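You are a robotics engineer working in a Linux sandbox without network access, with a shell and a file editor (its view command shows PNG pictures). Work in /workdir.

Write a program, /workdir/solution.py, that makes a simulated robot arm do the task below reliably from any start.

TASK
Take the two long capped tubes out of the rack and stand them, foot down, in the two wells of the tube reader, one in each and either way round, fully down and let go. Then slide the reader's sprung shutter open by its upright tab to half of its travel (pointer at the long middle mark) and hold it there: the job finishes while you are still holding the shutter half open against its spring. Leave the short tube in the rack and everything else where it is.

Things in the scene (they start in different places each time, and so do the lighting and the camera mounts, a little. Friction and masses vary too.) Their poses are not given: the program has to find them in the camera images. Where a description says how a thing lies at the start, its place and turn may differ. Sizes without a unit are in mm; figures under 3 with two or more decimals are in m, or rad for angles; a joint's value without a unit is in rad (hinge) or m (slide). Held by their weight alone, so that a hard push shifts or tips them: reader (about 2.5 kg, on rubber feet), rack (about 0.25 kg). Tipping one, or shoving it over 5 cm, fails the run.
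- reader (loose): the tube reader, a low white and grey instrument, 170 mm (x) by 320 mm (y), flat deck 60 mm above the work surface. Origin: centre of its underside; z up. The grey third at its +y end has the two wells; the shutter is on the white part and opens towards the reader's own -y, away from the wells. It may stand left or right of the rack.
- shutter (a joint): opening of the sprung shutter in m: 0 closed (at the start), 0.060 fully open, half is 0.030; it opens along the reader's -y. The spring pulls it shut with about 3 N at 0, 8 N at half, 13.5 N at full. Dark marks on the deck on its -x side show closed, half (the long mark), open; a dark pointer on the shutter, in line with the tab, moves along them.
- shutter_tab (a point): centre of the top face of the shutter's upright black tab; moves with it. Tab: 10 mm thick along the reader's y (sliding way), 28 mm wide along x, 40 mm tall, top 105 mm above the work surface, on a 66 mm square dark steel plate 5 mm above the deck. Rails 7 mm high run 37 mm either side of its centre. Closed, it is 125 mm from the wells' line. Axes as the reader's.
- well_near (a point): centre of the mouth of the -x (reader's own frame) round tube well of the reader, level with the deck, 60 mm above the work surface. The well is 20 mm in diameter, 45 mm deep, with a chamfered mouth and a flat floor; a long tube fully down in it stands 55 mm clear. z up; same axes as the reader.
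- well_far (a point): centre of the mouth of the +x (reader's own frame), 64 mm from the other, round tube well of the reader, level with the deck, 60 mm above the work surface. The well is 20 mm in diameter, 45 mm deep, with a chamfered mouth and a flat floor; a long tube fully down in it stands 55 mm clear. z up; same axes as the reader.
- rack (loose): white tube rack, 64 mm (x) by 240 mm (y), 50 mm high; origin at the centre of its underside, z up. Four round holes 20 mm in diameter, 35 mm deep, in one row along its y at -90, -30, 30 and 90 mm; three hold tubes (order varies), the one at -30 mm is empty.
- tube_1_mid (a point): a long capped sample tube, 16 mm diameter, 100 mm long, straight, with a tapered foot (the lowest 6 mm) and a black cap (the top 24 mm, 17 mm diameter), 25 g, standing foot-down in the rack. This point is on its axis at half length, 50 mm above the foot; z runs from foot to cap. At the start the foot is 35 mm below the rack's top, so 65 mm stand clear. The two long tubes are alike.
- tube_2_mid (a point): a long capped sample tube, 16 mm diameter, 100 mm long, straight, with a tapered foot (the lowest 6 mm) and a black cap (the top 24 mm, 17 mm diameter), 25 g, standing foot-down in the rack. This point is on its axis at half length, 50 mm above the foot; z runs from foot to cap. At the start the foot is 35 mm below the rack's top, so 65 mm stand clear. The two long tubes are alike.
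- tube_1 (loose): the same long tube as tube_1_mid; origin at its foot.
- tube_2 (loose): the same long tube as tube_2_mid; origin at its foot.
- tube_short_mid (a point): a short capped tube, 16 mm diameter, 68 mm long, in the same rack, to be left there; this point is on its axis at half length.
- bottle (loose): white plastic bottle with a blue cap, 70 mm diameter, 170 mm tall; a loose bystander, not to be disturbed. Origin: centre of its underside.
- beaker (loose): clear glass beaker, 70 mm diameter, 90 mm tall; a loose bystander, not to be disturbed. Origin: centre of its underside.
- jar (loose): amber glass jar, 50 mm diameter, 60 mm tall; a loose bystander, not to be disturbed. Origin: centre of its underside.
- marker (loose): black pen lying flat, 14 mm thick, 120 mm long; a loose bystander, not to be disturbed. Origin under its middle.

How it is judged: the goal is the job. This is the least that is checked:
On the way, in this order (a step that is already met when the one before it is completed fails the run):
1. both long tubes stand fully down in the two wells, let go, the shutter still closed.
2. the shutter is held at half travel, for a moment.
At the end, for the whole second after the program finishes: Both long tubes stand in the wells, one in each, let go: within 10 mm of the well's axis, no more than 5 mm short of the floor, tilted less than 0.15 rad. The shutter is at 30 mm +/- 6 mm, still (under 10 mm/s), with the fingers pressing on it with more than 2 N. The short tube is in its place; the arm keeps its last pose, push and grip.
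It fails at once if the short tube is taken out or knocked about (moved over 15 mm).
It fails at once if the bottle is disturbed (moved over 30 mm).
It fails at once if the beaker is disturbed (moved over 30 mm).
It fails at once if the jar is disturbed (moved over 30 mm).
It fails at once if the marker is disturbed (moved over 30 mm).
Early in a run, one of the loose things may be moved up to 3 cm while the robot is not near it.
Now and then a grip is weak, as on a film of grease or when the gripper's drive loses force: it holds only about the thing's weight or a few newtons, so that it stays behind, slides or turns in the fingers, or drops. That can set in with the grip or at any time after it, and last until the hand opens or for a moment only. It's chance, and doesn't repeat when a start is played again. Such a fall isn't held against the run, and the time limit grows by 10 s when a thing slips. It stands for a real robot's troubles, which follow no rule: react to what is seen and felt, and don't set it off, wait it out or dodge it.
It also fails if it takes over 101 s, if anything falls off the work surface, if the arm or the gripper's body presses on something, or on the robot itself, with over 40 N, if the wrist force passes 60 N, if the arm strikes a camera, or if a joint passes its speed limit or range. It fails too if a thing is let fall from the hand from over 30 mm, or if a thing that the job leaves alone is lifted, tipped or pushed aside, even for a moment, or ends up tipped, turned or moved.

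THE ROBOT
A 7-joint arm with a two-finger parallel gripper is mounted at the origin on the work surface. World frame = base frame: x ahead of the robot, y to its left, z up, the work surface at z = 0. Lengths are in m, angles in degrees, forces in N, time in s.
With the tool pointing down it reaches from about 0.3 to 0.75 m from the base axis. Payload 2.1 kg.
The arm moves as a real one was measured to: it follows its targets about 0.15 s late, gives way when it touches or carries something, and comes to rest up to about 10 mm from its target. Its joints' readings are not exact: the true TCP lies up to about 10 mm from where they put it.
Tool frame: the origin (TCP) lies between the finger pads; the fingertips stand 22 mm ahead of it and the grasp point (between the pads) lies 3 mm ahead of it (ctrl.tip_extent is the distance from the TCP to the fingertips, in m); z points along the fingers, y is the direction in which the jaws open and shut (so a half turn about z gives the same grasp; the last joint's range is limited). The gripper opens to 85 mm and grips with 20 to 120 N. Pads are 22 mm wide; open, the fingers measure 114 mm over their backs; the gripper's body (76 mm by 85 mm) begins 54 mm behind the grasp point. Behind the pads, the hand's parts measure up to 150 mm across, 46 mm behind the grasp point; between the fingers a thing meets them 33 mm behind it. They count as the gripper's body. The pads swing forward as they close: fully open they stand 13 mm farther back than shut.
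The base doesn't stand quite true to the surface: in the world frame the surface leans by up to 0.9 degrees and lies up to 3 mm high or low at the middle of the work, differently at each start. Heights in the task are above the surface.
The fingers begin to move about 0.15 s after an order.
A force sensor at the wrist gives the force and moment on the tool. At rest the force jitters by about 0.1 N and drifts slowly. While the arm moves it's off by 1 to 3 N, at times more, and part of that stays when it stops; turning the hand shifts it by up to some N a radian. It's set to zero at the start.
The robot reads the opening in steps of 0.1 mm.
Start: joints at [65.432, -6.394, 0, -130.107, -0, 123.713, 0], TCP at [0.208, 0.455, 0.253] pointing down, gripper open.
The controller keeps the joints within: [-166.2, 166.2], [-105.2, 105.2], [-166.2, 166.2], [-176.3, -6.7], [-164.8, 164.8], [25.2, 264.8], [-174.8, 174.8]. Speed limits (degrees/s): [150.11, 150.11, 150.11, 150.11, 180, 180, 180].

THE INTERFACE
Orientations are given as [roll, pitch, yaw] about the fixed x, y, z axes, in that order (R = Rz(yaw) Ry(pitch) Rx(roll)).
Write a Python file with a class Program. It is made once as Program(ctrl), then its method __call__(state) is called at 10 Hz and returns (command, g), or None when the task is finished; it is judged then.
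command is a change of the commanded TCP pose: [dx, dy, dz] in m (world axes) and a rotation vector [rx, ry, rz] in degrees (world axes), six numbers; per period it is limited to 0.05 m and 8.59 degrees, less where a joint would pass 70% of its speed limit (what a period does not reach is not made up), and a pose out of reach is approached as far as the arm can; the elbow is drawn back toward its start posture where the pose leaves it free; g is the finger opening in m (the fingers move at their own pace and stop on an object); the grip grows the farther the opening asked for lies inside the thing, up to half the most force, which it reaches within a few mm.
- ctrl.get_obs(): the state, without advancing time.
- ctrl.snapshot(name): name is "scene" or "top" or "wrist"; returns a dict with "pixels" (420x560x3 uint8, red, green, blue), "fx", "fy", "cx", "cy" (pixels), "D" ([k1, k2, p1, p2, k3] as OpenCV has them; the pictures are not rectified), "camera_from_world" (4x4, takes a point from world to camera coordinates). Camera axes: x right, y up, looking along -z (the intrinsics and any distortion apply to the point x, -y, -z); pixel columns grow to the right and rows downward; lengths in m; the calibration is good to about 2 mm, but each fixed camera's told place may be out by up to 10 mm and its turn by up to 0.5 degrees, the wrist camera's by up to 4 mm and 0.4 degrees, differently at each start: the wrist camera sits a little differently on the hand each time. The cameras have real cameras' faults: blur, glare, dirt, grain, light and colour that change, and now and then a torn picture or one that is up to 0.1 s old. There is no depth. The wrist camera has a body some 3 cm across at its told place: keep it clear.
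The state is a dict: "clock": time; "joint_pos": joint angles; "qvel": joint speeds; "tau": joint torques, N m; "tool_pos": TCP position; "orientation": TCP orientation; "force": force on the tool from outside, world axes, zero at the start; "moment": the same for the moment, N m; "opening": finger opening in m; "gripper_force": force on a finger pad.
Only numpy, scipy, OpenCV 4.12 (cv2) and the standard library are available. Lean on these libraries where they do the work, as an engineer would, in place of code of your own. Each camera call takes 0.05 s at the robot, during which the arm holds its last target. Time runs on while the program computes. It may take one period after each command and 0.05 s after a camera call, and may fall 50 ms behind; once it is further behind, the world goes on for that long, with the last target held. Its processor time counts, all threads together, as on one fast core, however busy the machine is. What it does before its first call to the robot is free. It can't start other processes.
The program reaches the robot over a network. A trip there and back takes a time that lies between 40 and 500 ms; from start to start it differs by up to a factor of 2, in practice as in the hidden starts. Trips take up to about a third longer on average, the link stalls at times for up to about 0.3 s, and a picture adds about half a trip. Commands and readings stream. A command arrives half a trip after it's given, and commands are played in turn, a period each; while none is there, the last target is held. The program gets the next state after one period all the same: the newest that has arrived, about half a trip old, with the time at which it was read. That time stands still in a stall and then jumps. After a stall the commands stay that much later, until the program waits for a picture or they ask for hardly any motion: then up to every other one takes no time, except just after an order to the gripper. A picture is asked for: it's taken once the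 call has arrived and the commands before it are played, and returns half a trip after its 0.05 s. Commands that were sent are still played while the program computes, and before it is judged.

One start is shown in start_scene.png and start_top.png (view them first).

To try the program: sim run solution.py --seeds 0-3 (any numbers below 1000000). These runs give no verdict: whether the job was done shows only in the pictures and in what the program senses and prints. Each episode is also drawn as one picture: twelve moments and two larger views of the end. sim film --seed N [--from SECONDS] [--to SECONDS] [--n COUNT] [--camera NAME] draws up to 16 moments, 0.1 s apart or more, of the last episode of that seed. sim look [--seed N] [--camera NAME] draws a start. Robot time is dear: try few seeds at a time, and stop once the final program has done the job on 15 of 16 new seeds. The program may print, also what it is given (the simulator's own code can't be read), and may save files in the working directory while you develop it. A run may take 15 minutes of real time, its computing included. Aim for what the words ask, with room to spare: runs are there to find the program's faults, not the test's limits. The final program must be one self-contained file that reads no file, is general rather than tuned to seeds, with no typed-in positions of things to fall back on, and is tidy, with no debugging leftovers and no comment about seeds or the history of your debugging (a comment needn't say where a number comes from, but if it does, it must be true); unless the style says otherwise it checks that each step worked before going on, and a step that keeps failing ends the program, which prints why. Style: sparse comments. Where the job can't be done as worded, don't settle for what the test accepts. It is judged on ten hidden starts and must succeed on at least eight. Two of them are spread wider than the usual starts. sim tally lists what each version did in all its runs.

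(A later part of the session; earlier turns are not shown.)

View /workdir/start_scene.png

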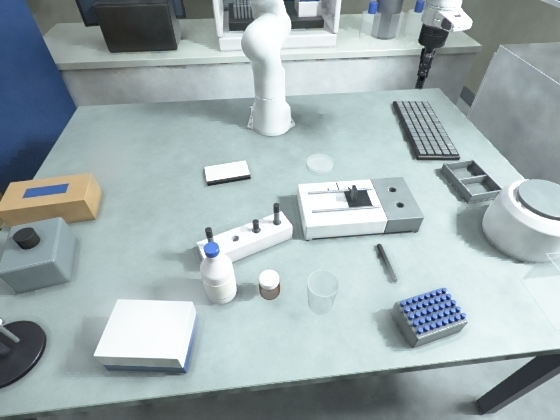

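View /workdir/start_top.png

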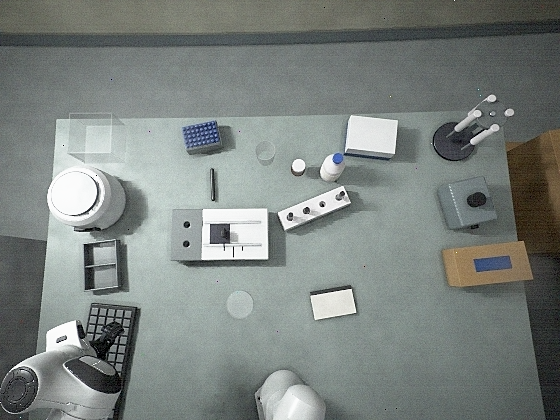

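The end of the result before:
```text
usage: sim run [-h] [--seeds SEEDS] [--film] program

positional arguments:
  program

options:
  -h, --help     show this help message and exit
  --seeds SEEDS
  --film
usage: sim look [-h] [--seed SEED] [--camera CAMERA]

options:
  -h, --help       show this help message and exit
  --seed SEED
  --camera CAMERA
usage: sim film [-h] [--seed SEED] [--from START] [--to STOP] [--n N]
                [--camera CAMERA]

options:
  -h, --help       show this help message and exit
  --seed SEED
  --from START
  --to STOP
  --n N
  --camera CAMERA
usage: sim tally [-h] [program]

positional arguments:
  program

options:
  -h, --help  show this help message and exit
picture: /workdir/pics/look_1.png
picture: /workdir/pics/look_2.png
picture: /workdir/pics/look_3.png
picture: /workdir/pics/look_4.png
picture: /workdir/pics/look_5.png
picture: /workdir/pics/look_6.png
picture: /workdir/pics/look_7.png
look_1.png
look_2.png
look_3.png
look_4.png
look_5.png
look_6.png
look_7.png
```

```bash
cd /workdir; for s in 7 8 9 10 11 12; do sim look --seed $s --camera top; done; python3 -c "
import cv2,numpy as np
I=[cv2.imread(f'pics/look_{i}.png') for i in [1,2,3,4,5,6,8,9,10,11,12,13]]
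print(I[0].shape)
cv2.imwrite('m.png',np.vstack([np.hstack(I[i:i+3]) for i in range(0,12,3)]))"
```

View /workdir/m.png

View /workdir/pics/look_7.png

```text
picture: /workdir/pics/look_8.png
picture: /workdir/pics/look_9.png
picture: /workdir/pics/look_10.png
picture: /workdir/pics/look_11.png
picture: /workdir/pics/look_12.png
picture: /workdir/pics/look_13.png
(420, 560, 3)
```

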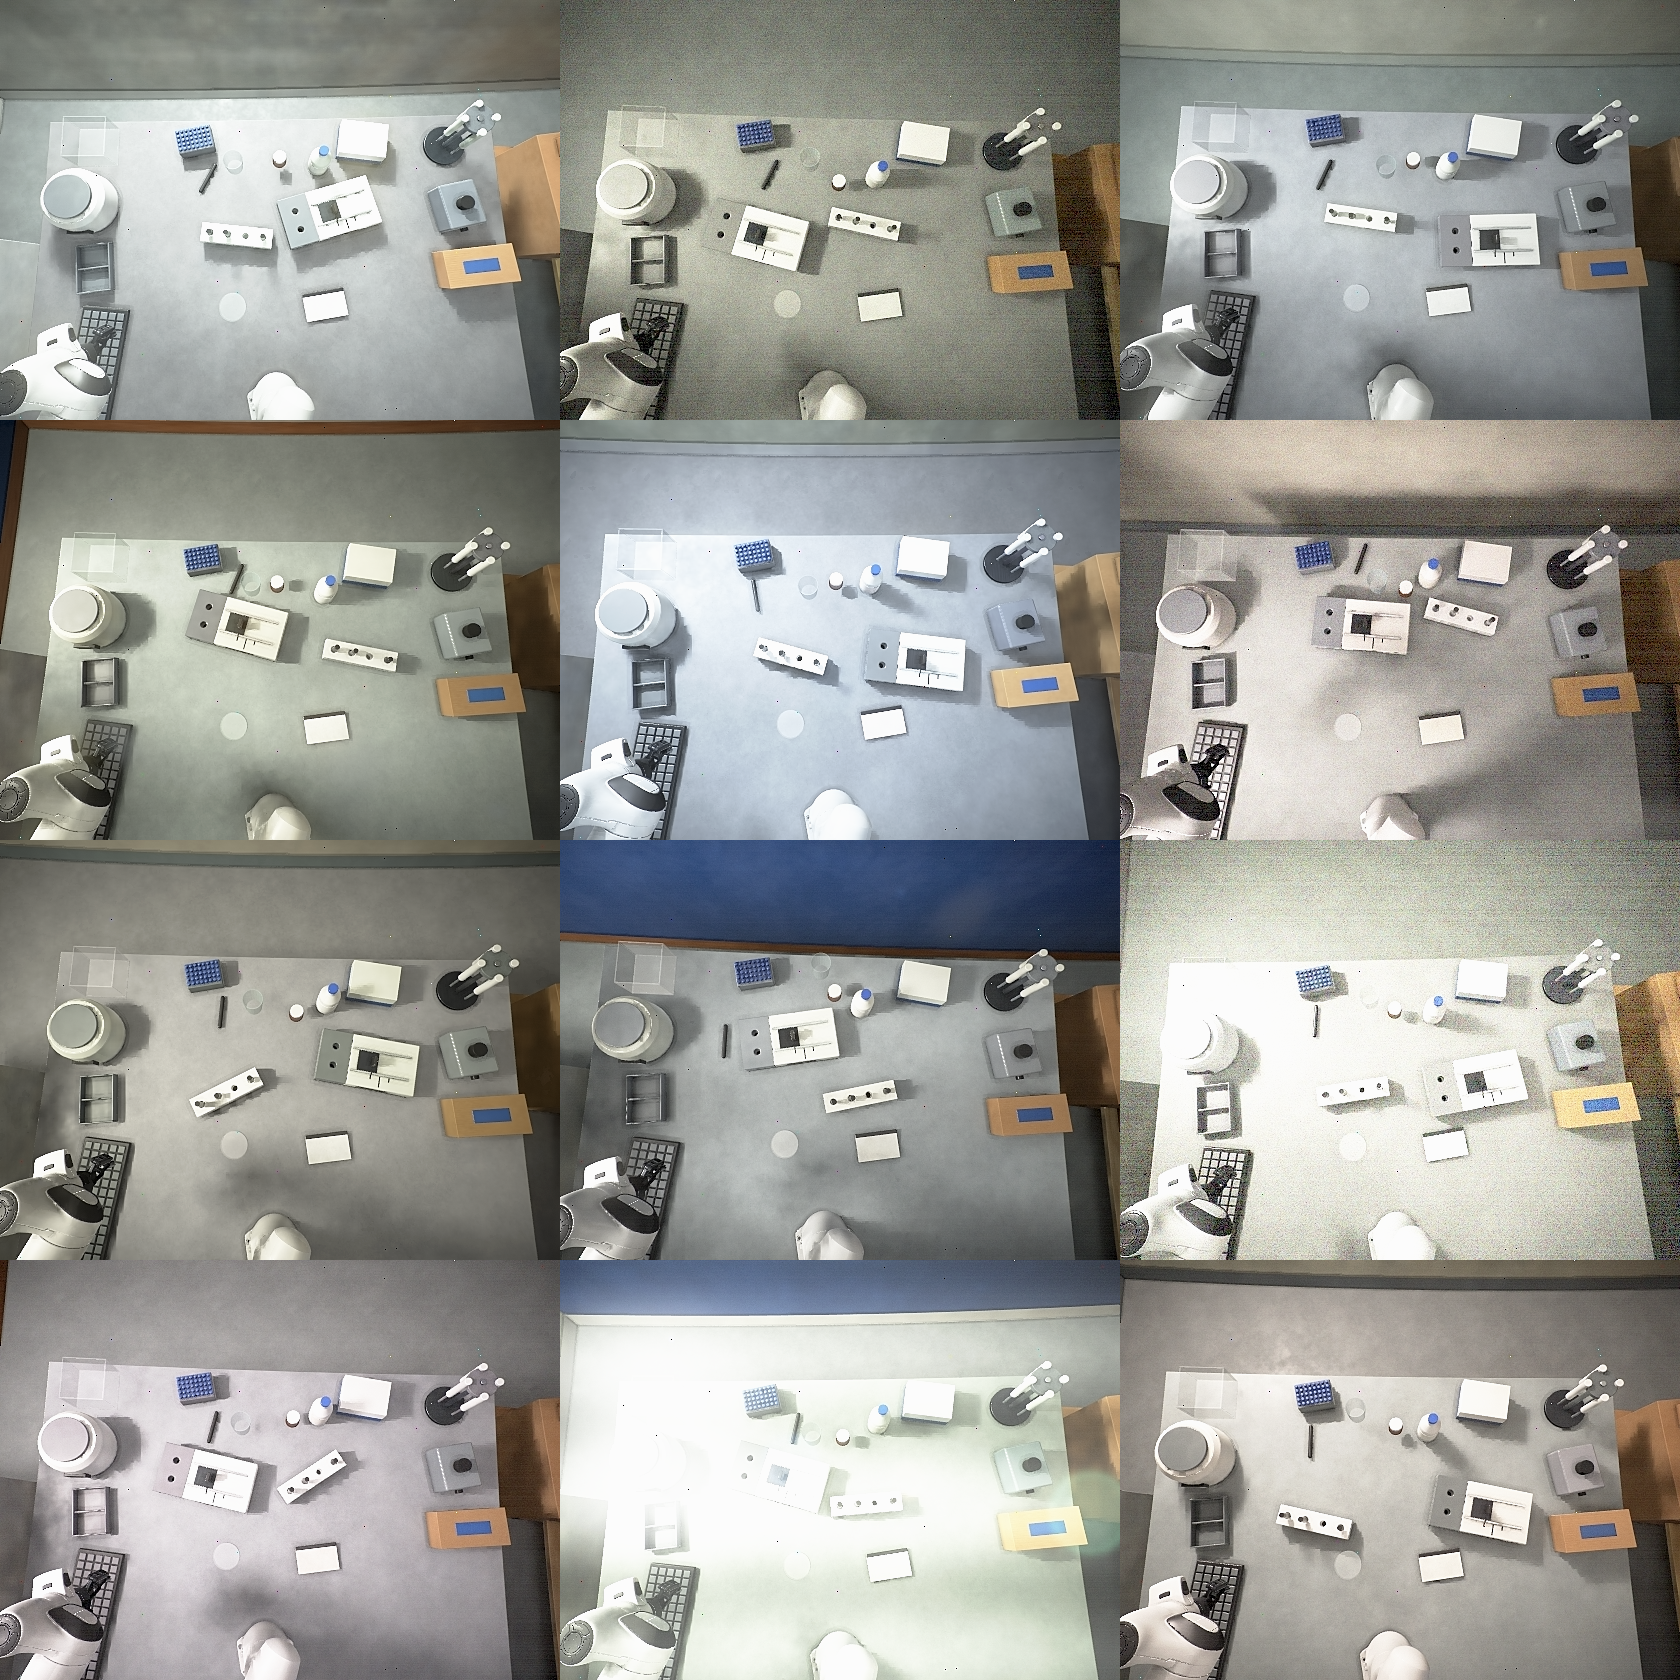

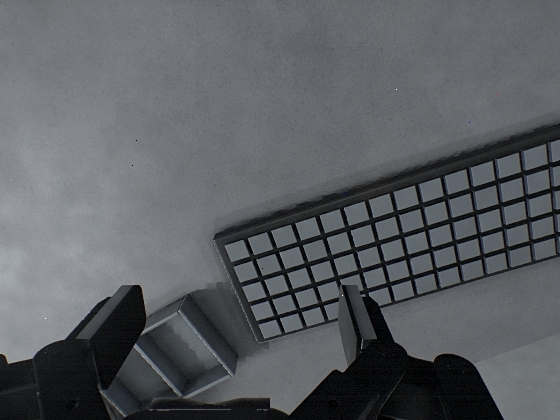

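```bash
cd /workdir; mkdir -p d; cat > p0.py <<'E'
import numpy as np, pickle
from scipy.spatial.transform import Rotation as Rot
np.set_printoptions(precision=4,suppress=True,linewidth=150)
class Program:
    def __init__(s,c):
        s.c=c; print(c.get_obs(), c.tip_extent, [a for a in dir(c) if not a.startswith('_')])
        o=c.get_obs()
        T=np.eye(4);T[:3,:3]=Rot.from_euler('xyz',o['orientation'],degrees=True).as_matrix();T[:3,3]=o['tool_pos']
        for n in ['top','scene','wrist']:
            im=c.snapshot(n); print(n,{k:v for k,v in im.items() if k!='pixels'}); print(np.linalg.inv(im['camera_from_world']), c.get_obs()['clock'])
        print(np.linalg.inv(T)@np.linalg.inv(im['camera_from_world']))
    def __call__(s,st): return None
E
time sim run p0.py --seeds 1
```

```text
seed 1: ran (1.97 s)
  peaks (forces smoothed over 0.04 s; joint_speed as a share of its limit): {'wrist_N': 0.04, 'joint_speed': 0.0}
  printed:
    {'clock': 0.0, 'joint_pos': array([  65.4318,   -6.4313,    0.    , -130.1912,    0.    ,  123.7146,   -0.0001]), 'qvel': array([-0.0325,  0.0012,  0.0523,  0.069 ,  0.0372,  0.0226, -0.0206]), 'tau': array([ -0.3529, -26.639 ,  -0.3973,  23.1918,   0.7106,   2.4845,   0.0971]), 'tool_pos': array([0.2077, 0.4543, 0.253 ]), 'orientation': array([-180.    ,    0.0454,   65.4319]), 'force': array([0., 0., 0.]), 'moment': array([ 0.0033, -0.0076,  0.0022]), 'gripper_force': 0.0, 'opening': 0.08542799999999999} 0.022 ['PlanningError', 'get_obs', 'snapshot', 'tip_extent']
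    top {'fx': 353.84999999999997, 'fy': 353.84999999999997, 'cx': 271.45, 'cy': 213.17499999999998, 'D': array([0.0579, 0.    , 0.    , 0.    , 0.    ]), 'camera_from_world': array([[-0.0199, -0.9998, -0.0056,  0.0284],
           [ 0.9877, -0.0205,  0.1548, -0.5806],
           [-0.1549, -0.0025,  0.9879, -1.1611],
           [ 0.    ,  0.    ,  0.    ,  1.    ]])}
    [[-0.0199  0.9877 -0.1549  0.3942]
     [-0.9998 -0.0205 -0.0025  0.0136]
     [-0.0056  0.1548  0.9879  1.2371]
     [ 0.      0.      0.      1.    ]] 0.1667
    scene {'fx': 337.68875, 'fy': 337.21625, 'cx': 285.2575, 'cy': 217.64625, 'D': array([0., 0., 0., 0., 0.]), 'camera_from_world': array([[ 0.2076,  0.9782,  0.0059, -0.1393],
           [-0.6937,  0.143 ,  0.7059,  0.3404],
           [ 0.6897, -0.1506,  0.7083, -1.3165],
           [ 0.    ,  0.    ,  0.    ,  1.    ]])}
    [[ 0.2076 -0.6937  0.6897  1.173 ]
     [ 0.9782  0.143  -0.1506 -0.1107]
     [ 0.0059  0.7059  0.7083  0.693 ]
     [ 0.      0.      0.      1.    ]] 0.3833
    wrist {'fx': 343.595, 'fy': 343.1575, 'cx': 286.42125000000004, 'cy': 212.9825, 'D': array([-0.0549,  0.0611, -0.    ,  0.001 , -0.0206]), 'camera_from_world': array([[-0.9093,  0.4161, -0.0004, -0.0172],
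           [-0.3936, -0.8603, -0.3241,  0.5149],
           [-0.1352, -0.2946,  0.946 , -0.2196],
           [ 0.    ,  0.    ,  0.    ,  1.    ]])}
    [[-0.9093 -0.3936 -0.1352  0.1573]
     [ 0.4161 -0.8603 -0.2946  0.3854]
     [-0.0004 -0.3241  0.946   0.3746]
     [ 0.      0.      0.      1.    ]] 0.6167
    [[ 0.0004 -0.9458 -0.3249 -0.0837]
     [-1.     -0.0003 -0.0005 -0.0172]
     [ 0.0004  0.3249 -0.9458 -0.1216]
     [ 0.      0.      0.      1.    ]]
1 run

real	0m14.917s
user	0m0.049s
sys	0m0.000s
```

```bash
cd /workdir; cat > p1.py <<'E'
import numpy as np, pickle, time
from scipy.spatial.transform import Rotation as Rot
np.set_printoptions(precision=4,suppress=True,linewidth=150)
def down(y): return Rot.from_euler('xyz',[180,0,y],degrees=True)
class Program:
    def __init__(s,c):
        s.c=c; o=c.get_obs(); s.p=o['tool_pos'].copy(); s.R=Rot.from_euler('xyz',o['orientation'],degrees=True); s.g=0.085
        s.log=[]; s.pics=[]; s.gen=s.run(); s.st=o
    def snap(s,n):
        im=s.c.snapshot(n); im['obs']=s.c.get_obs(); im['name']=n; s.pics.append(im)
    def move(s,p,R,T):
        p0,R0=s.p.copy(),s.R; rv=(R*R0.inv()).as_rotvec(); n=int(T*10)
        for i in range(1,n+1):
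            u=i/n; u=u*u*(3-2*u)
            pn=p0+u*(np.array(p)-p0); Rn=Rot.from_rotvec(u*rv)*R0
            d=np.r_[pn-s.p,(Rn*s.R.inv()).as_rotvec(degrees=True)]; s.p,s.R=pn,Rn
            yield d,s.g
    def wait(s,n):
        for i in range(n): yield np.zeros(6),s.g
    def run(s):
        s.snap('top'); s.snap('scene')
        yield from s.move([.52,0,.38],down(0),2.5); yield from s.wait(8); s.snap('wrist')
        for y in (.14,-.14):
            yield from s.move([.55,y,.22],down(0),1.5); yield from s.wait(8); s.snap('wrist')
        if FULL:
            for d in np.eye(3):
                for k in [1]*6+[-1]*6:
                    yield from s.move(s.p+k*d*.001,s.R,.1); yield from s.wait(4)
            for g in (.05,.035,.017,0):
                s.g=g; yield from s.wait(10); s.snap('wrist')
        pickle.dump((s.log,s.pics),open(f'd/a_{time.time():.3f}.pkl','wb'))
    def __call__(s,st):
        s.st=st; s.log.append((st,s.p.copy(),s.R.as_euler('xyz',degrees=True),s.g)); return next(s.gen,None)
FULL=True
E
time sim run p1.py --seeds 1; sed -i 's/FULL=True/FULL=False/' p1.py; time sim run p1.py --seeds 8-11;  ls d
```

```text
seed 1: ran (33.35 s)
  peaks (forces smoothed over 0.04 s; joint_speed as a share of its limit): {'wrist_N': 1.31, 'joint_speed': 0.18}
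seed 1 drawn, picture: /workdir/pics/film_2_1.png
1 run
seed 8: ran (10.47 s)
  peaks (forces smoothed over 0.04 s; joint_speed as a share of its limit): {'wrist_N': 3.01, 'joint_speed': 0.18}
seed 9: ran (10.14 s)
  peaks (forces smoothed over 0.04 s; joint_speed as a share of its limit): {'wrist_N': 1.14, 'joint_speed': 0.18}
seed 10: ran (10.62 s)
  peaks (forces smoothed over 0.04 s; joint_speed as a share of its limit): {'wrist_N': 2.05, 'joint_speed': 0.18}
seed 11: ran (10.49 s)
  peaks (forces smoothed over 0.04 s; joint_speed as a share of its limit): {'wrist_N': 1.15, 'joint_speed': 0.18}
seed 8 drawn, picture: /workdir/pics/film_6_8.png
seed 9 drawn, picture: /workdir/pics/film_6_9.png
seed 10 drawn, picture: /workdir/pics/film_6_10.png
seed 11 drawn, picture: /workdir/pics/film_6_11.png
4 run
a_1799217294.920.pkl
a_1799217332.030.pkl
a_1799217332.205.pkl
a_1799217332.212.pkl
a_1799217332.630.pkl

real	1m12.658s
user	0m0.056s
sys	0m0.016s

real	0m39.703s
user	0m0.069s
sys	0m0.013s
```

```bash
cd /workdir; cat > v1.py <<'E'
import pickle,glob,cv2,numpy as np
np.set_printoptions(precision=2,suppress=True,linewidth=170)
F=sorted(glob.glob('d/a_*'))
rows=[]
for f in F:
    log,p=pickle.load(open(f,'rb'))
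    rows.append(np.hstack([q['pixels'][...,::-1] for q in p[2:5]]))
cv2.imwrite('m.png',np.vstack(rows))
log,p=pickle.load(open(F[0],'rb'))
cv2.imwrite('m2.png',np.vstack([np.hstack([q['pixels'][...,::-1] for q in p[i:i+2]]) for i in (5,7)]))
for i,(st,c,e,g) in enumerate(log):
    if i<80 or i%5==3 or i>258: print(i,round(st['clock'],2),c*1e3,(st['tool_pos']-c)*1e3,st['orientation'],st['force'],g,round(st['opening'],4))
E
python3 v1.py
```

View /workdir/m.png

View /workdir/m2.png

```text
0 0.0 [207.67 454.26 252.98] [0. 0. 0.] [-180.      0.05   65.43] [0. 0. 0.] 0.085 0.0854
1 0.49 [209.13 452.13 253.57] [-1.46  2.12 -0.59] [-180.      0.05   65.43] [-0.02 -0.06 -0.05] 0.085 0.0854
2 0.59 [213.35 446.   255.29] [-5.68  8.25 -2.31] [-180.      0.05   65.43] [-0.06 -0.02  0.03] 0.085 0.0854
3 0.68 [220.08 436.2  258.02] [-12.33  18.01  -5.05] [-180.      0.05   65.42] [-0.3   0.17 -0.11] 0.085 0.0851
4 0.8 [229.1  423.09 261.69] [-18.82  29.81  -8.87] [-179.97    0.07   65.09] [-0.9   0.33  0.11] 0.085 0.085
5 0.89 [240.15 407.01 266.19] [-23.99  42.14 -13.63] [-179.92    0.11   64.29] [-0.58  0.73 -0.13] 0.085 0.085
6 0.99 [253.   388.32 271.41] [-26.96  52.66 -17.79] [-179.83    0.06   62.83] [-0.04  0.71 -0.13] 0.085 0.085
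7 1.07 [267.42 367.36 277.28] [-31.84  63.02 -20.91] [-179.7     0.08   61.26] [-1.01  1.3   0.02] 0.085 0.085
8 1.2 [283.15 344.48 283.67] [-32.06  64.94 -20.34] [-179.43    0.11   58.45] [-0.16  0.62 -0.59] 0.085 0.085
9 1.28 [299.96 320.03 290.51] [-37.28  72.62 -21.6 ] [-179.34    0.09   56.34] [0.22 1.07 0.44] 0.085 0.085
10 1.4 [317.61 294.36 297.69] [-37.06  71.97 -20.77] [-179.3     0.05   52.92] [ 0.65  0.8  -0.55] 0.085 0.085
11 1.47 [335.86 267.81 305.11] [-44.4   82.34 -23.59] [-179.3     0.01   50.77] [ 0.34  1.25 -1.12] 0.085 0.085
12 1.6 [354.47 240.75 312.68] [-39.98  75.2  -21.68] [-179.29   -0.09   46.15] [-1.06  2.08 -1.4 ] 0.085 0.085
13 1.69 [373.2  213.51 320.3 ] [-42.22  77.79 -22.44] [-179.28   -0.2    42.78] [-0.58 -0.17 -0.19] 0.085 0.085
14 1.8 [391.81 186.44 327.87] [-41.4   74.72 -22.39] [-179.24   -0.41   38.67] [-1.09  1.23  1.44] 0.085 0.085
15 1.89 [410.06 159.9  335.29] [-43.69  75.2  -23.9 ] [-179.18   -0.63   35.13] [-0.85 -0.14  1.17] 0.085 0.085
16 1.98 [427.71 134.23 342.47] [-45.15  75.16 -24.32] [-179.13   -0.88   31.57] [-0.93 -0.07  0.35] 0.085 0.085
17 2.1 [444.52 109.78 349.3 ] [-41.7   67.72 -21.59] [-179.04   -1.25   27.1 ] [ 0.69 -0.46 -0.27] 0.085 0.085
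18 2.19 [460.25  86.9  355.7 ] [-45.13  69.25 -20.75] [-178.83   -1.54   24.05] [ 0.88  1.38 -0.81] 0.085 0.085
19 2.29 [474.66  65.94 361.56] [-46.47  68.2  -18.96] [-178.75   -1.9    20.79] [0.38 0.92 0.93] 0.085 0.085
20 2.39 [487.52  47.24 366.79] [-44.17  63.01 -16.88] [-178.72   -2.19   17.35] [0.01 0.56 1.19] 0.085 0.085
21 2.5 [498.57  31.17 371.29] [-38.2   52.77 -14.59] [-178.91   -2.36   13.69] [0.22 0.33 0.23] 0.085 0.085
22 2.59 [507.59  18.05 374.95] [-33.75  45.46 -13.42] [-179.27   -2.38   10.95] [-0.34  0.64  0.12] 0.085 0.085
23 2.69 [514.32   8.26 377.69] [-27.38  35.69 -11.54] [-179.81   -2.33    8.4 ] [-0.39 -0.87  0.86] 0.085 0.085
24 2.79 [518.54   2.12 379.41] [-20.38  25.29  -9.21] [179.68  -2.24   6.19] [-0.68 -0.21  1.24] 0.085 0.085
25 2.89 [520.   0. 380.] [-12.73  14.67  -6.48] [179.46  -2.11   4.28] [-0.93  0.2   0.37] 0.085 0.085
26 3.0 [520.   0. 380.] [-5.27  4.63 -3.92] [179.39  -1.92   2.68] [-1.1  -0.59 -0.03] 0.085 0.085
27 3.09 [520.   0. 380.] [-1.06 -0.8  -2.75] [179.41  -1.73   1.75] [-0.7  -0.36 -0.69] 0.085 0.085
28 3.19 [520.   0. 380.] [ 1.18 -2.99 -2.37] [179.45  -1.52   1.24] [-0.28 -0.47 -0.22] 0.085 0.085
29 3.29 [520.   0. 380.] [ 1.62 -2.21 -2.33] [179.43  -1.36   1.1 ] [-0.4   0.3  -0.21] 0.085 0.085
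30 3.39 [520.   0. 380.] [ 1.37 -1.11 -2.17] [179.38  -1.29   1.07] [-0.83  0.21 -0.04] 0.085 0.085
31 3.5 [520.   0. 380.] [ 1.1  -1.   -1.85] [179.35  -1.28   1.01] [-0.8   0.38 -0.14] 0.085 0.085
32 3.59 [520.   0. 380.] [ 0.97 -1.36 -1.61] [179.35  -1.29   0.91] [-0.58  0.37 -0.3 ] 0.085 0.085
33 3.68 [520.   0. 380.] [ 0.91 -1.57 -1.48] [179.34  -1.3    0.81] [-0.62  0.22 -0.28] 0.085 0.085
34 4.08 [520.38   1.78 377.96] [ 0.49 -3.31  0.34] [179.27  -1.26   0.6 ] [-0.78  0.47 -0.29] 0.085 0.085
35 4.17 [521.46   6.8  372.23] [-0.58 -8.42  6.05] [179.27  -1.26   0.58] [-0.83  0.4  -0.27] 0.085 0.085
36 4.28 [523.12  14.56 363.36] [ -2.23 -15.68  14.66] [179.29  -1.23   0.59] [-0.65  0.1  -0.05] 0.085 0.085
37 4.38 [525.26  24.56 351.93] [ -4.26 -23.07  24.4 ] [179.33  -1.04   0.73] [-0.73 -0.46  1.  ] 0.085 0.085
38 4.48 [527.78  36.3  338.52] [ -7.14 -28.27  32.05] [179.35  -0.39   0.93] [-0.67 -0.25  1.  ] 0.085 0.085
39 4.58 [530.56  49.28 323.68] [-10.62 -32.05  37.19] [179.28   0.49   1.05] [-0.53 -0.6   1.06] 0.085 0.085
40 4.67 [533.5   63.01 307.99] [-12.28 -36.9   42.8 ] [179.19   0.84   1.13] [-0.1  -0.6  -0.27] 0.085 0.085
41 4.78 [536.5   76.99 292.01] [-12.38 -37.8   42.93] [179.09   1.05   1.18] [-0.61 -0.7  -0.01] 0.085 0.085
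42 4.88 [539.44  90.72 276.32] [-12.65 -39.24  43.81] [179.07   1.09   1.19] [-0.56 -0.48  0.4 ] 0.085 0.085
43 4.97 [542.22 103.7  261.48] [-13.   -40.01  44.17] [179.07   1.09   1.2 ] [-1.1  -0.45  0.88] 0.085 0.085
44 5.08 [544.74 115.44 248.07] [-12.79 -38.18  41.42] [179.05   1.07   1.2 ] [-1.42  0.38 -0.08] 0.085 0.085
45 5.18 [546.88 125.44 236.64] [-11.9  -34.02  35.78] [179.04   1.04   1.19] [-0.63  0.07  0.68] 0.085 0.085
46 5.25 [548.54 133.2  227.77] [-11.71 -33.48  34.73] [179.04   1.02   1.18] [-0.82  0.87 -1.5 ] 0.085 0.085
47 5.38 [549.62 138.22 222.04] [ -9.53 -24.23  23.76] [179.03   0.97   1.16] [-1.    0.08 -1.2 ] 0.085 0.085
48 5.47 [550. 140. 220.] [ -7.76 -16.54  14.58] [179.01   0.92   1.14] [-0.66  0.32 -0.34] 0.085 0.085
49 5.58 [550. 140. 220.] [-6.23 -9.56  5.8 ] [179.     0.87   1.11] [-0.02  0.52 -0.31] 0.085 0.085
50 5.66 [550. 140. 220.] [-5.34 -5.94  0.95] [179.     0.83   1.07] [-0.52  0.55 -0.62] 0.085 0.085
51 5.78 [550. 140. 220.] [-4.61 -4.27 -1.48] [179.01   0.75   0.99] [-0.77  0.34 -0.19] 0.085 0.085
52 5.86 [550. 140. 220.] [-4.27 -4.19 -1.21] [179.02   0.7    0.96] [-0.9  -0.01  0.17] 0.085 0.085
53 5.98 [550. 140. 220.] [-3.98 -4.11 -0.89] [179.03   0.65   0.94] [-1.09 -0.16  0.13] 0.085 0.085
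54 6.08 [550. 140. 220.] [-3.97 -4.1  -0.88] [179.03   0.65   0.93] [-0.96 -0.08  0.25] 0.085 0.085
55 6.17 [550. 140. 220.] [-3.97 -4.1  -0.88] [179.03   0.65   0.92] [-1.06  0.07  0.14] 0.085 0.085
56 6.28 [550. 140. 220.] [-3.98 -4.09 -0.88] [179.03   0.65   0.92] [-1.06  0.07  0.2 ] 0.085 0.085
57 6.63 [550.   136.43 220.  ] [-4.1  -0.04 -0.89] [179.04   0.65   0.92] [-0.82  0.17  0.06] 0.085 0.085
58 6.73 [550.   126.39 220.  ] [-4.1  10.   -0.89] [179.04   0.65   0.92] [-0.91  0.12  0.13] 0.085 0.085
59 6.82 [550.   110.88 220.  ] [-3.99 25.07 -0.89] [179.04   0.65   0.88] [-0.81  0.68 -0.31] 0.085 0.085
60 6.9 [550.    90.89 220.  ] [-3.32 42.36 -0.89] [179.04   0.65   0.59] [-0.88  0.95 -0.36] 0.085 0.085
61 7.03 [550.    67.41 220.  ] [-0.67 53.66 -1.07] [179.02   0.68  -0.3 ] [-1.04  1.2   0.42] 0.085 0.085
62 7.12 [550.    41.44 220.  ] [ 1.8  61.49 -2.28] [178.95   0.85  -0.72] [-1.26  1.53  0.99] 0.085 0.085
63 7.23 [550.    13.98 220.  ] [ 3.47 64.43 -3.9 ] [178.84   1.11  -1.  ] [-0.64 -0.08 -1.21] 0.085 0.085
64 7.32 [550.   -13.98 220.  ] [ 3.78 71.48 -4.34] [178.8    1.26  -1.11] [-1.16 -0.52 -0.22] 0.085 0.085
65 7.42 [550.   -41.44 220.  ] [ 3.3  69.43 -3.81] [178.78   1.37  -1.21] [-0.7   0.24  0.12] 0.085 0.085
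66 7.51 [550.   -67.41 220.  ] [ 2.48 71.59 -3.08] [178.78   1.4   -1.25] [-0.85 -0.99  0.71] 0.085 0.085
67 7.62 [550.   -90.89 220.  ] [ 1.15 61.67 -2.34] [178.77   1.39  -1.27] [-1.81 -0.39 -0.14] 0.085 0.085
68 7.73 [ 550.   -110.88  220.  ] [-0.64 52.29 -2.01] [178.74   1.33  -1.22] [-1.24 -1.68  1.3 ] 0.085 0.085
69 7.82 [ 550.   -126.39  220.  ] [-2.41 49.68 -1.77] [178.82   1.26  -1.2 ] [-1.84 -0.19  1.47] 0.085 0.085
70 7.92 [ 550.   -136.43  220.  ] [-4.46 41.55 -1.38] [178.89   1.12  -1.06] [-1.63 -0.4   0.55] 0.085 0.085
71 8.03 [ 550. -140.  220.] [-6.72 25.94 -0.04] [178.97   0.93  -0.98] [-1.28  1.06  0.44] 0.085 0.085
72 8.13 [ 550. -140.  220.] [-7.99  9.77  1.66] [179.07   0.7   -0.95] [-0.56 -0.49  0.31] 0.085 0.085
73 8.21 [ 550. -140.  220.] [-8.1   2.45  2.07] [179.13   0.6   -0.9 ] [-0.97 -0.18 -0.41] 0.085 0.085
74 8.32 [ 550. -140.  220.] [-7.49 -1.86  1.43] [179.17   0.6   -0.79] [-1.   -0.5   0.12] 0.085 0.085
75 8.42 [ 550. -140.  220.] [-6.72 -1.1   0.7 ] [179.17   0.65  -0.66] [-0.72  0.05  0.31] 0.085 0.085
76 8.52 [ 550. -140.  220.] [-6.02  0.65  0.35] [179.19   0.67  -0.47] [-1.    0.37  0.11] 0.085 0.085
77 8.63 [ 550. -140.  220.] [-5.72  1.15  0.44] [179.23   0.65  -0.42] [-0.96  0.31  0.19] 0.085 0.085
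78 8.73 [ 550. -140.  220.] [-5.73  0.68  0.49] [179.26   0.63  -0.48] [-0.73 -0.01 -0.01] 0.085 0.085
79 8.83 [ 550. -140.  220.] [-5.77  0.43  0.46] [179.3    0.62  -0.51] [-0.92  0.08  0.21] 0.085 0.085
83 9.47 [ 551. -140.  220.] [-5.98  1.12  0.81] [179.44   0.53  -0.45] [-0.77 -0.04  0.12] 0.085 0.085
88 9.98 [ 552. -140.  220.] [-5.92  1.44  0.87] [179.57   0.46  -0.42] [-0.87  0.11 -0.08] 0.085 0.085
93 10.47 [ 553. -140.  220.] [-5.82  1.66  0.84] [179.67   0.4   -0.39] [-0.5   0.04  0.17] 0.085 0.085
98 10.98 [ 554. -140.  220.] [-5.65  1.86  0.81] [179.75   0.34  -0.36] [-0.57  0.09  0.17] 0.085 0.085
103 11.47 [ 555. -140.  220.] [-5.52  2.02  0.77] [179.82   0.29  -0.33] [-0.51 -0.17 -0.08] 0.085 0.085
108 11.97 [ 556. -140.  220.] [-5.36  2.15  0.75] [179.88   0.23  -0.3 ] [-0.59 -0.41  0.09] 0.085 0.085
113 12.47 [ 555. -140.  220.] [-3.95  2.03  0.48] [179.94   0.23  -0.32] [-0.79 -0.14  0.22] 0.085 0.085
118 12.97 [ 554. -140.  220.] [-2.97  1.96  0.45] [179.99   0.22  -0.33] [-0.69 -0.05  0.3 ] 0.085 0.085
123 13.48 [ 553. -140.  220.] [-2.01  1.84  0.42] [-179.96    0.21   -0.36] [-0.81 -0.05  0.39] 0.085 0.085
128 13.95 [ 552. -140.  220.] [-1.03  1.75  0.41] [-179.93    0.2    -0.37] [-0.79  0.16  0.12] 0.085 0.085
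133 14.48 [ 551. -140.  220.] [-0.09  1.54  0.39] [-179.9    0.2   -0.4] [-0.96  0.3  -0.07] 0.085 0.085
138 14.97 [ 550. -140.  220.] [0.55 1.48 0.02] [-179.86    0.24   -0.42] [-0.92  0.12  0.17] 0.085 0.085
143 15.47 [ 550. -139.  220.] [ 0.53  1.28 -0.21] [-179.83    0.26   -0.35] [-0.67 -0.18  0.15] 0.085 0.085
148 15.97 [ 550. -138.  220.] [ 0.65  1.21 -0.34] [-179.8     0.27   -0.26] [-0.92 -0.13 -0.  ] 0.085 0.085
153 16.48 [ 550. -137.  220.] [ 0.76  1.22 -0.48] [-179.78    0.28   -0.16] [-1.07 -0.17 -0.03] 0.085 0.085
158 16.98 [ 550. -136.  220.] [ 0.86  1.12 -0.61] [-179.76    0.3    -0.07] [-1.13 -0.15  0.33] 0.085 0.085
163 17.48 [ 550. -135.  220.] [ 0.96  1.   -0.73] [-179.74    0.31    0.01] [-0.66  0.02  0.19] 0.085 0.085
168 17.98 [ 550. -134.  220.] [ 1.06  0.88 -0.85] [-179.73    0.32    0.1 ] [-0.97  0.11 -0.06] 0.085 0.085
173 18.46 [ 550. -135.  220.] [ 1.01  1.89 -0.91] [-179.72    0.33    0.1 ] [-1.   -0.16  0.14] 0.085 0.085
178 18.98 [ 550. -136.  220.] [ 0.77  1.9  -0.91] [-179.72    0.33   -0.  ] [-0.76 -0.    0.09] 0.085 0.085
183 19.48 [ 550. -137.  220.] [ 0.56  2.02 -0.91] [-179.72    0.33   -0.1 ] [-0.74 -0.28 -0.04] 0.085 0.085
188 19.98 [ 550. -138.  220.] [ 0.33  2.1  -0.91] [-179.72    0.33   -0.19] [-1.01 -0.1   0.06] 0.085 0.085
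193 20.48 [ 550. -139.  220.] [ 0.11  2.22 -0.91] [-179.72    0.33   -0.28] [-0.69 -0.15 -0.27] 0.085 0.085
198 20.98 [ 550. -140.  220.] [-0.11  2.34 -0.91] [-179.72    0.33   -0.38] [-0.6  -0.19  0.16] 0.085 0.085
203 21.48 [ 550. -140.  221.] [-0.22  1.9  -1.91] [-179.72    0.33   -0.42] [-0.58 -0.11  0.2 ] 0.085 0.085
208 21.98 [ 550. -140.  222.] [-0.22  1.9  -2.91] [-179.72    0.33   -0.42] [-0.64 -0.13  0.19] 0.085 0.085
213 22.48 [ 550. -140.  223.] [-0.12  1.87 -3.8 ] [-179.72    0.31   -0.42] [-0.53 -0.26  0.19] 0.085 0.085
218 22.97 [ 550. -140.  224.] [ 0.36  1.79 -4.28] [-179.74    0.25   -0.42] [-0.64  0.25  0.39] 0.085 0.085
223 23.48 [ 550. -140.  225.] [ 1.05  1.65 -4.53] [-179.76    0.15   -0.41] [-0.82  0.23  0.32] 0.085 0.085
228 23.98 [ 550. -140.  226.] [ 1.63  1.51 -4.89] [-179.78    0.07   -0.41] [-0.51  0.56  0.17] 0.085 0.085
233 24.48 [ 550. -140.  225.] [ 1.91  1.44 -3.57] [-179.79    0.03   -0.41] [-0.86  0.14 -0.08] 0.085 0.085
238 24.98 [ 550. -140.  224.] [ 1.91  1.44 -2.57] [-179.79    0.03   -0.42] [-0.86  0.26 -0.14] 0.085 0.085
243 25.48 [ 550. -140.  223.] [ 1.91  1.43 -1.57] [-179.79    0.03   -0.42] [-0.78  0.32 -0.03] 0.085 0.085
248 25.98 [ 550. -140.  222.] [ 1.83  1.44 -0.65] [-179.78    0.04   -0.42] [-0.67  0.31 -0.15] 0.085 0.085
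253 26.48 [ 550. -140.  221.] [ 1.3   1.57 -0.25] [-179.76    0.12   -0.42] [-0.73  0.04 -0.22] 0.085 0.085
258 26.98 [ 550. -140.  220.] [0.72 1.71 0.11] [-179.74    0.2    -0.42] [-0.86 -0.   -0.07] 0.085 0.085
259 27.07 [ 550. -140.  220.] [ 0.48  1.76 -0.15] [-179.73    0.23   -0.42] [-0.7   0.02  0.02] 0.085 0.085
260 27.18 [ 550. -140.  220.] [ 0.44  1.78 -0.19] [-179.73    0.23   -0.42] [-0.67 -0.11 -0.04] 0.05 0.085
261 27.27 [ 550. -140.  220.] [ 0.44  1.78 -0.19] [-179.73    0.23   -0.42] [-0.63 -0.05 -0.09] 0.05 0.085
262 27.38 [ 550. -140.  220.] [ 0.44  1.77 -0.19] [-179.73    0.23   -0.42] [-0.65 -0.08 -0.2 ] 0.05 0.0826
263 27.48 [ 550. -140.  220.] [ 0.44  1.78 -0.2 ] [-179.73    0.24   -0.42] [-0.63  0.01  0.01] 0.05 0.0693
264 27.57 [ 550. -140.  220.] [ 0.44  1.78 -0.2 ] [-179.73    0.23   -0.42] [-0.63 -0.05 -0.09] 0.05 0.0549
265 27.66 [ 550. -140.  220.] [ 0.44  1.78 -0.2 ] [-179.73    0.23   -0.42] [-0.73 -0.16 -0.15] 0.05 0.05
266 27.76 [ 550. -140.  220.] [ 0.44  1.78 -0.2 ] [-179.73    0.23   -0.42] [-0.72 -0.15 -0.  ] 0.05 0.05
267 27.87 [ 550. -140.  220.] [ 0.44  1.78 -0.2 ] [-179.73    0.23   -0.42] [-0.73 -0.01 -0.18] 0.05 0.05
268 27.98 [ 550. -140.  220.] [ 0.44  1.78 -0.2 ] [-179.73    0.23   -0.42] [-0.69 -0.04 -0.04] 0.05 0.05
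269 28.07 [ 550. -140.  220.] [ 0.44  1.78 -0.2 ] [-179.73    0.23   -0.42] [-0.54 -0.09 -0.03] 0.05 0.05
270 28.35 [ 550. -140.  220.] [ 0.44  1.78 -0.2 ] [-179.73    0.23   -0.42] [-0.59 -0.04 -0.05] 0.035 0.05
271 28.48 [ 550. -140.  220.] [ 0.44  1.78 -0.2 ] [-179.73    0.23   -0.42] [-0.63 -0.11 -0.01] 0.035 0.05
272 28.58 [ 550. -140.  220.] [ 0.44  1.78 -0.2 ] [-179.73    0.23   -0.42] [-0.51 -0.15 -0.2 ] 0.035 0.0464
273 28.69 [ 550. -140.  220.] [ 0.44  1.78 -0.2 ] [-179.73    0.24   -0.42] [-0.64 -0.15 -0.1 ] 0.035 0.0351
274 28.79 [ 550. -140.  220.] [ 0.43  1.78 -0.2 ] [-179.73    0.24   -0.42] [-0.54 -0.08  0.01] 0.035 0.035
275 28.9 [ 550. -140.  220.] [ 0.44  1.78 -0.2 ] [-179.73    0.23   -0.42] [-0.56  0.   -0.08] 0.035 0.035
276 28.98 [ 550. -140.  220.] [ 0.43  1.79 -0.2 ] [-179.73    0.24   -0.42] [-0.55 -0.07 -0.03] 0.035 0.035
277 29.08 [ 550. -140.  220.] [ 0.44  1.78 -0.2 ] [-179.73    0.23   -0.42] [-0.52 -0.07 -0.07] 0.035 0.035
278 29.2 [ 550. -140.  220.] [ 0.43  1.78 -0.2 ] [-179.73    0.24   -0.42] [-0.52 -0.05 -0.01] 0.035 0.035
279 29.3 [ 550. -140.  220.] [ 0.43  1.78 -0.2 ] [-179.73    0.24   -0.42] [-0.57 -0.03 -0.13] 0.035 0.035
280 29.64 [ 550. -140.  220.] [ 0.44  1.78 -0.2 ] [-179.73    0.23   -0.42] [-0.58  0.01 -0.06] 0.017 0.035
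281 29.73 [ 550. -140.  220.] [ 0.44  1.78 -0.2 ] [-179.73    0.24   -0.42] [-0.56  0.04 -0.11] 0.017 0.035
282 29.82 [ 550. -140.  220.] [ 0.43  1.78 -0.2 ] [-179.73    0.23   -0.42] [-0.5  -0.09 -0.14] 0.017 0.0314
283 29.92 [ 550. -140.  220.] [ 0.44  1.78 -0.2 ] [-179.73    0.23   -0.42] [-0.51 -0.14 -0.03] 0.017 0.0183
284 30.03 [ 550. -140.  220.] [ 0.43  1.79 -0.2 ] [-179.73    0.24   -0.42] [-0.62  0.03 -0.09] 0.017 0.017
285 30.13 [ 550. -140.  220.] [ 0.44  1.78 -0.2 ] [-179.73    0.23   -0.42] [-0.56 -0.05 -0.12] 0.017 0.017
286 30.23 [ 550. -140.  220.] [ 0.43  1.78 -0.2 ] [-179.73    0.24   -0.42] [-0.62  0.05 -0.04] 0.017 0.017
287 30.33 [ 550. -140.  220.] [ 0.43  1.78 -0.2 ] [-179.73    0.24   -0.42] [-0.71 -0.02 -0.05] 0.017 0.017
288 30.44 [ 550. -140.  220.] [ 0.44  1.78 -0.2 ] [-179.73    0.23   -0.42] [-0.5   0.04 -0.02] 0.017 0.017
289 30.53 [ 550. -140.  220.] [ 0.43  1.78 -0.2 ] [-179.73    0.24   -0.42] [-0.6   0.1  -0.09] 0.017 0.017
290 30.86 [ 550. -140.  220.] [ 0.44  1.78 -0.2 ] [-179.73    0.23   -0.42] [-0.51  0.11 -0.03] 0 0.017
291 30.97 [ 550. -140.  220.] [ 0.44  1.79 -0.2 ] [-179.73    0.24   -0.42] [-0.54  0.09 -0.05] 0 0.017
292 31.07 [ 550. -140.  220.] [ 0.43  1.78 -0.2 ] [-179.73    0.24   -0.42] [-0.54  0.13 -0.12] 0 0.0134
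293 31.18 [ 550. -140.  220.] [ 0.44  1.78 -0.2 ] [-179.73    0.23   -0.42] [-0.57  0.16 -0.09] 0 0.0004
294 31.27 [ 550. -140.  220.] [ 0.43  1.78 -0.2 ] [-179.73    0.24   -0.42] [-0.56 -0.11 -0.04] 0 0.0
295 31.38 [ 550. -140.  220.] [ 0.44  1.79 -0.2 ] [-179.73    0.23   -0.42] [-0.61  0.01 -0.1 ] 0 0.0
296 31.45 [ 550. -140.  220.] [ 0.44  1.78 -0.2 ] [-179.73    0.24   -0.42] [-0.69  0.01 -0.04] 0 0.0
297 31.56 [ 550. -140.  220.] [ 0.43  1.78 -0.2 ] [-179.73    0.24   -0.42] [-0.51  0.02  0.04] 0 0.0
298 31.66 [ 550. -140.  220.] [ 0.44  1.79 -0.2 ] [-179.73    0.23   -0.42] [-0.61 -0.02 -0.1 ] 0 0.0
299 31.77 [ 550. -140.  220.] [ 0.43  1.78 -0.2 ] [-179.73    0.24   -0.42] [-0.58  0.08 -0.07] 0 0.0
```

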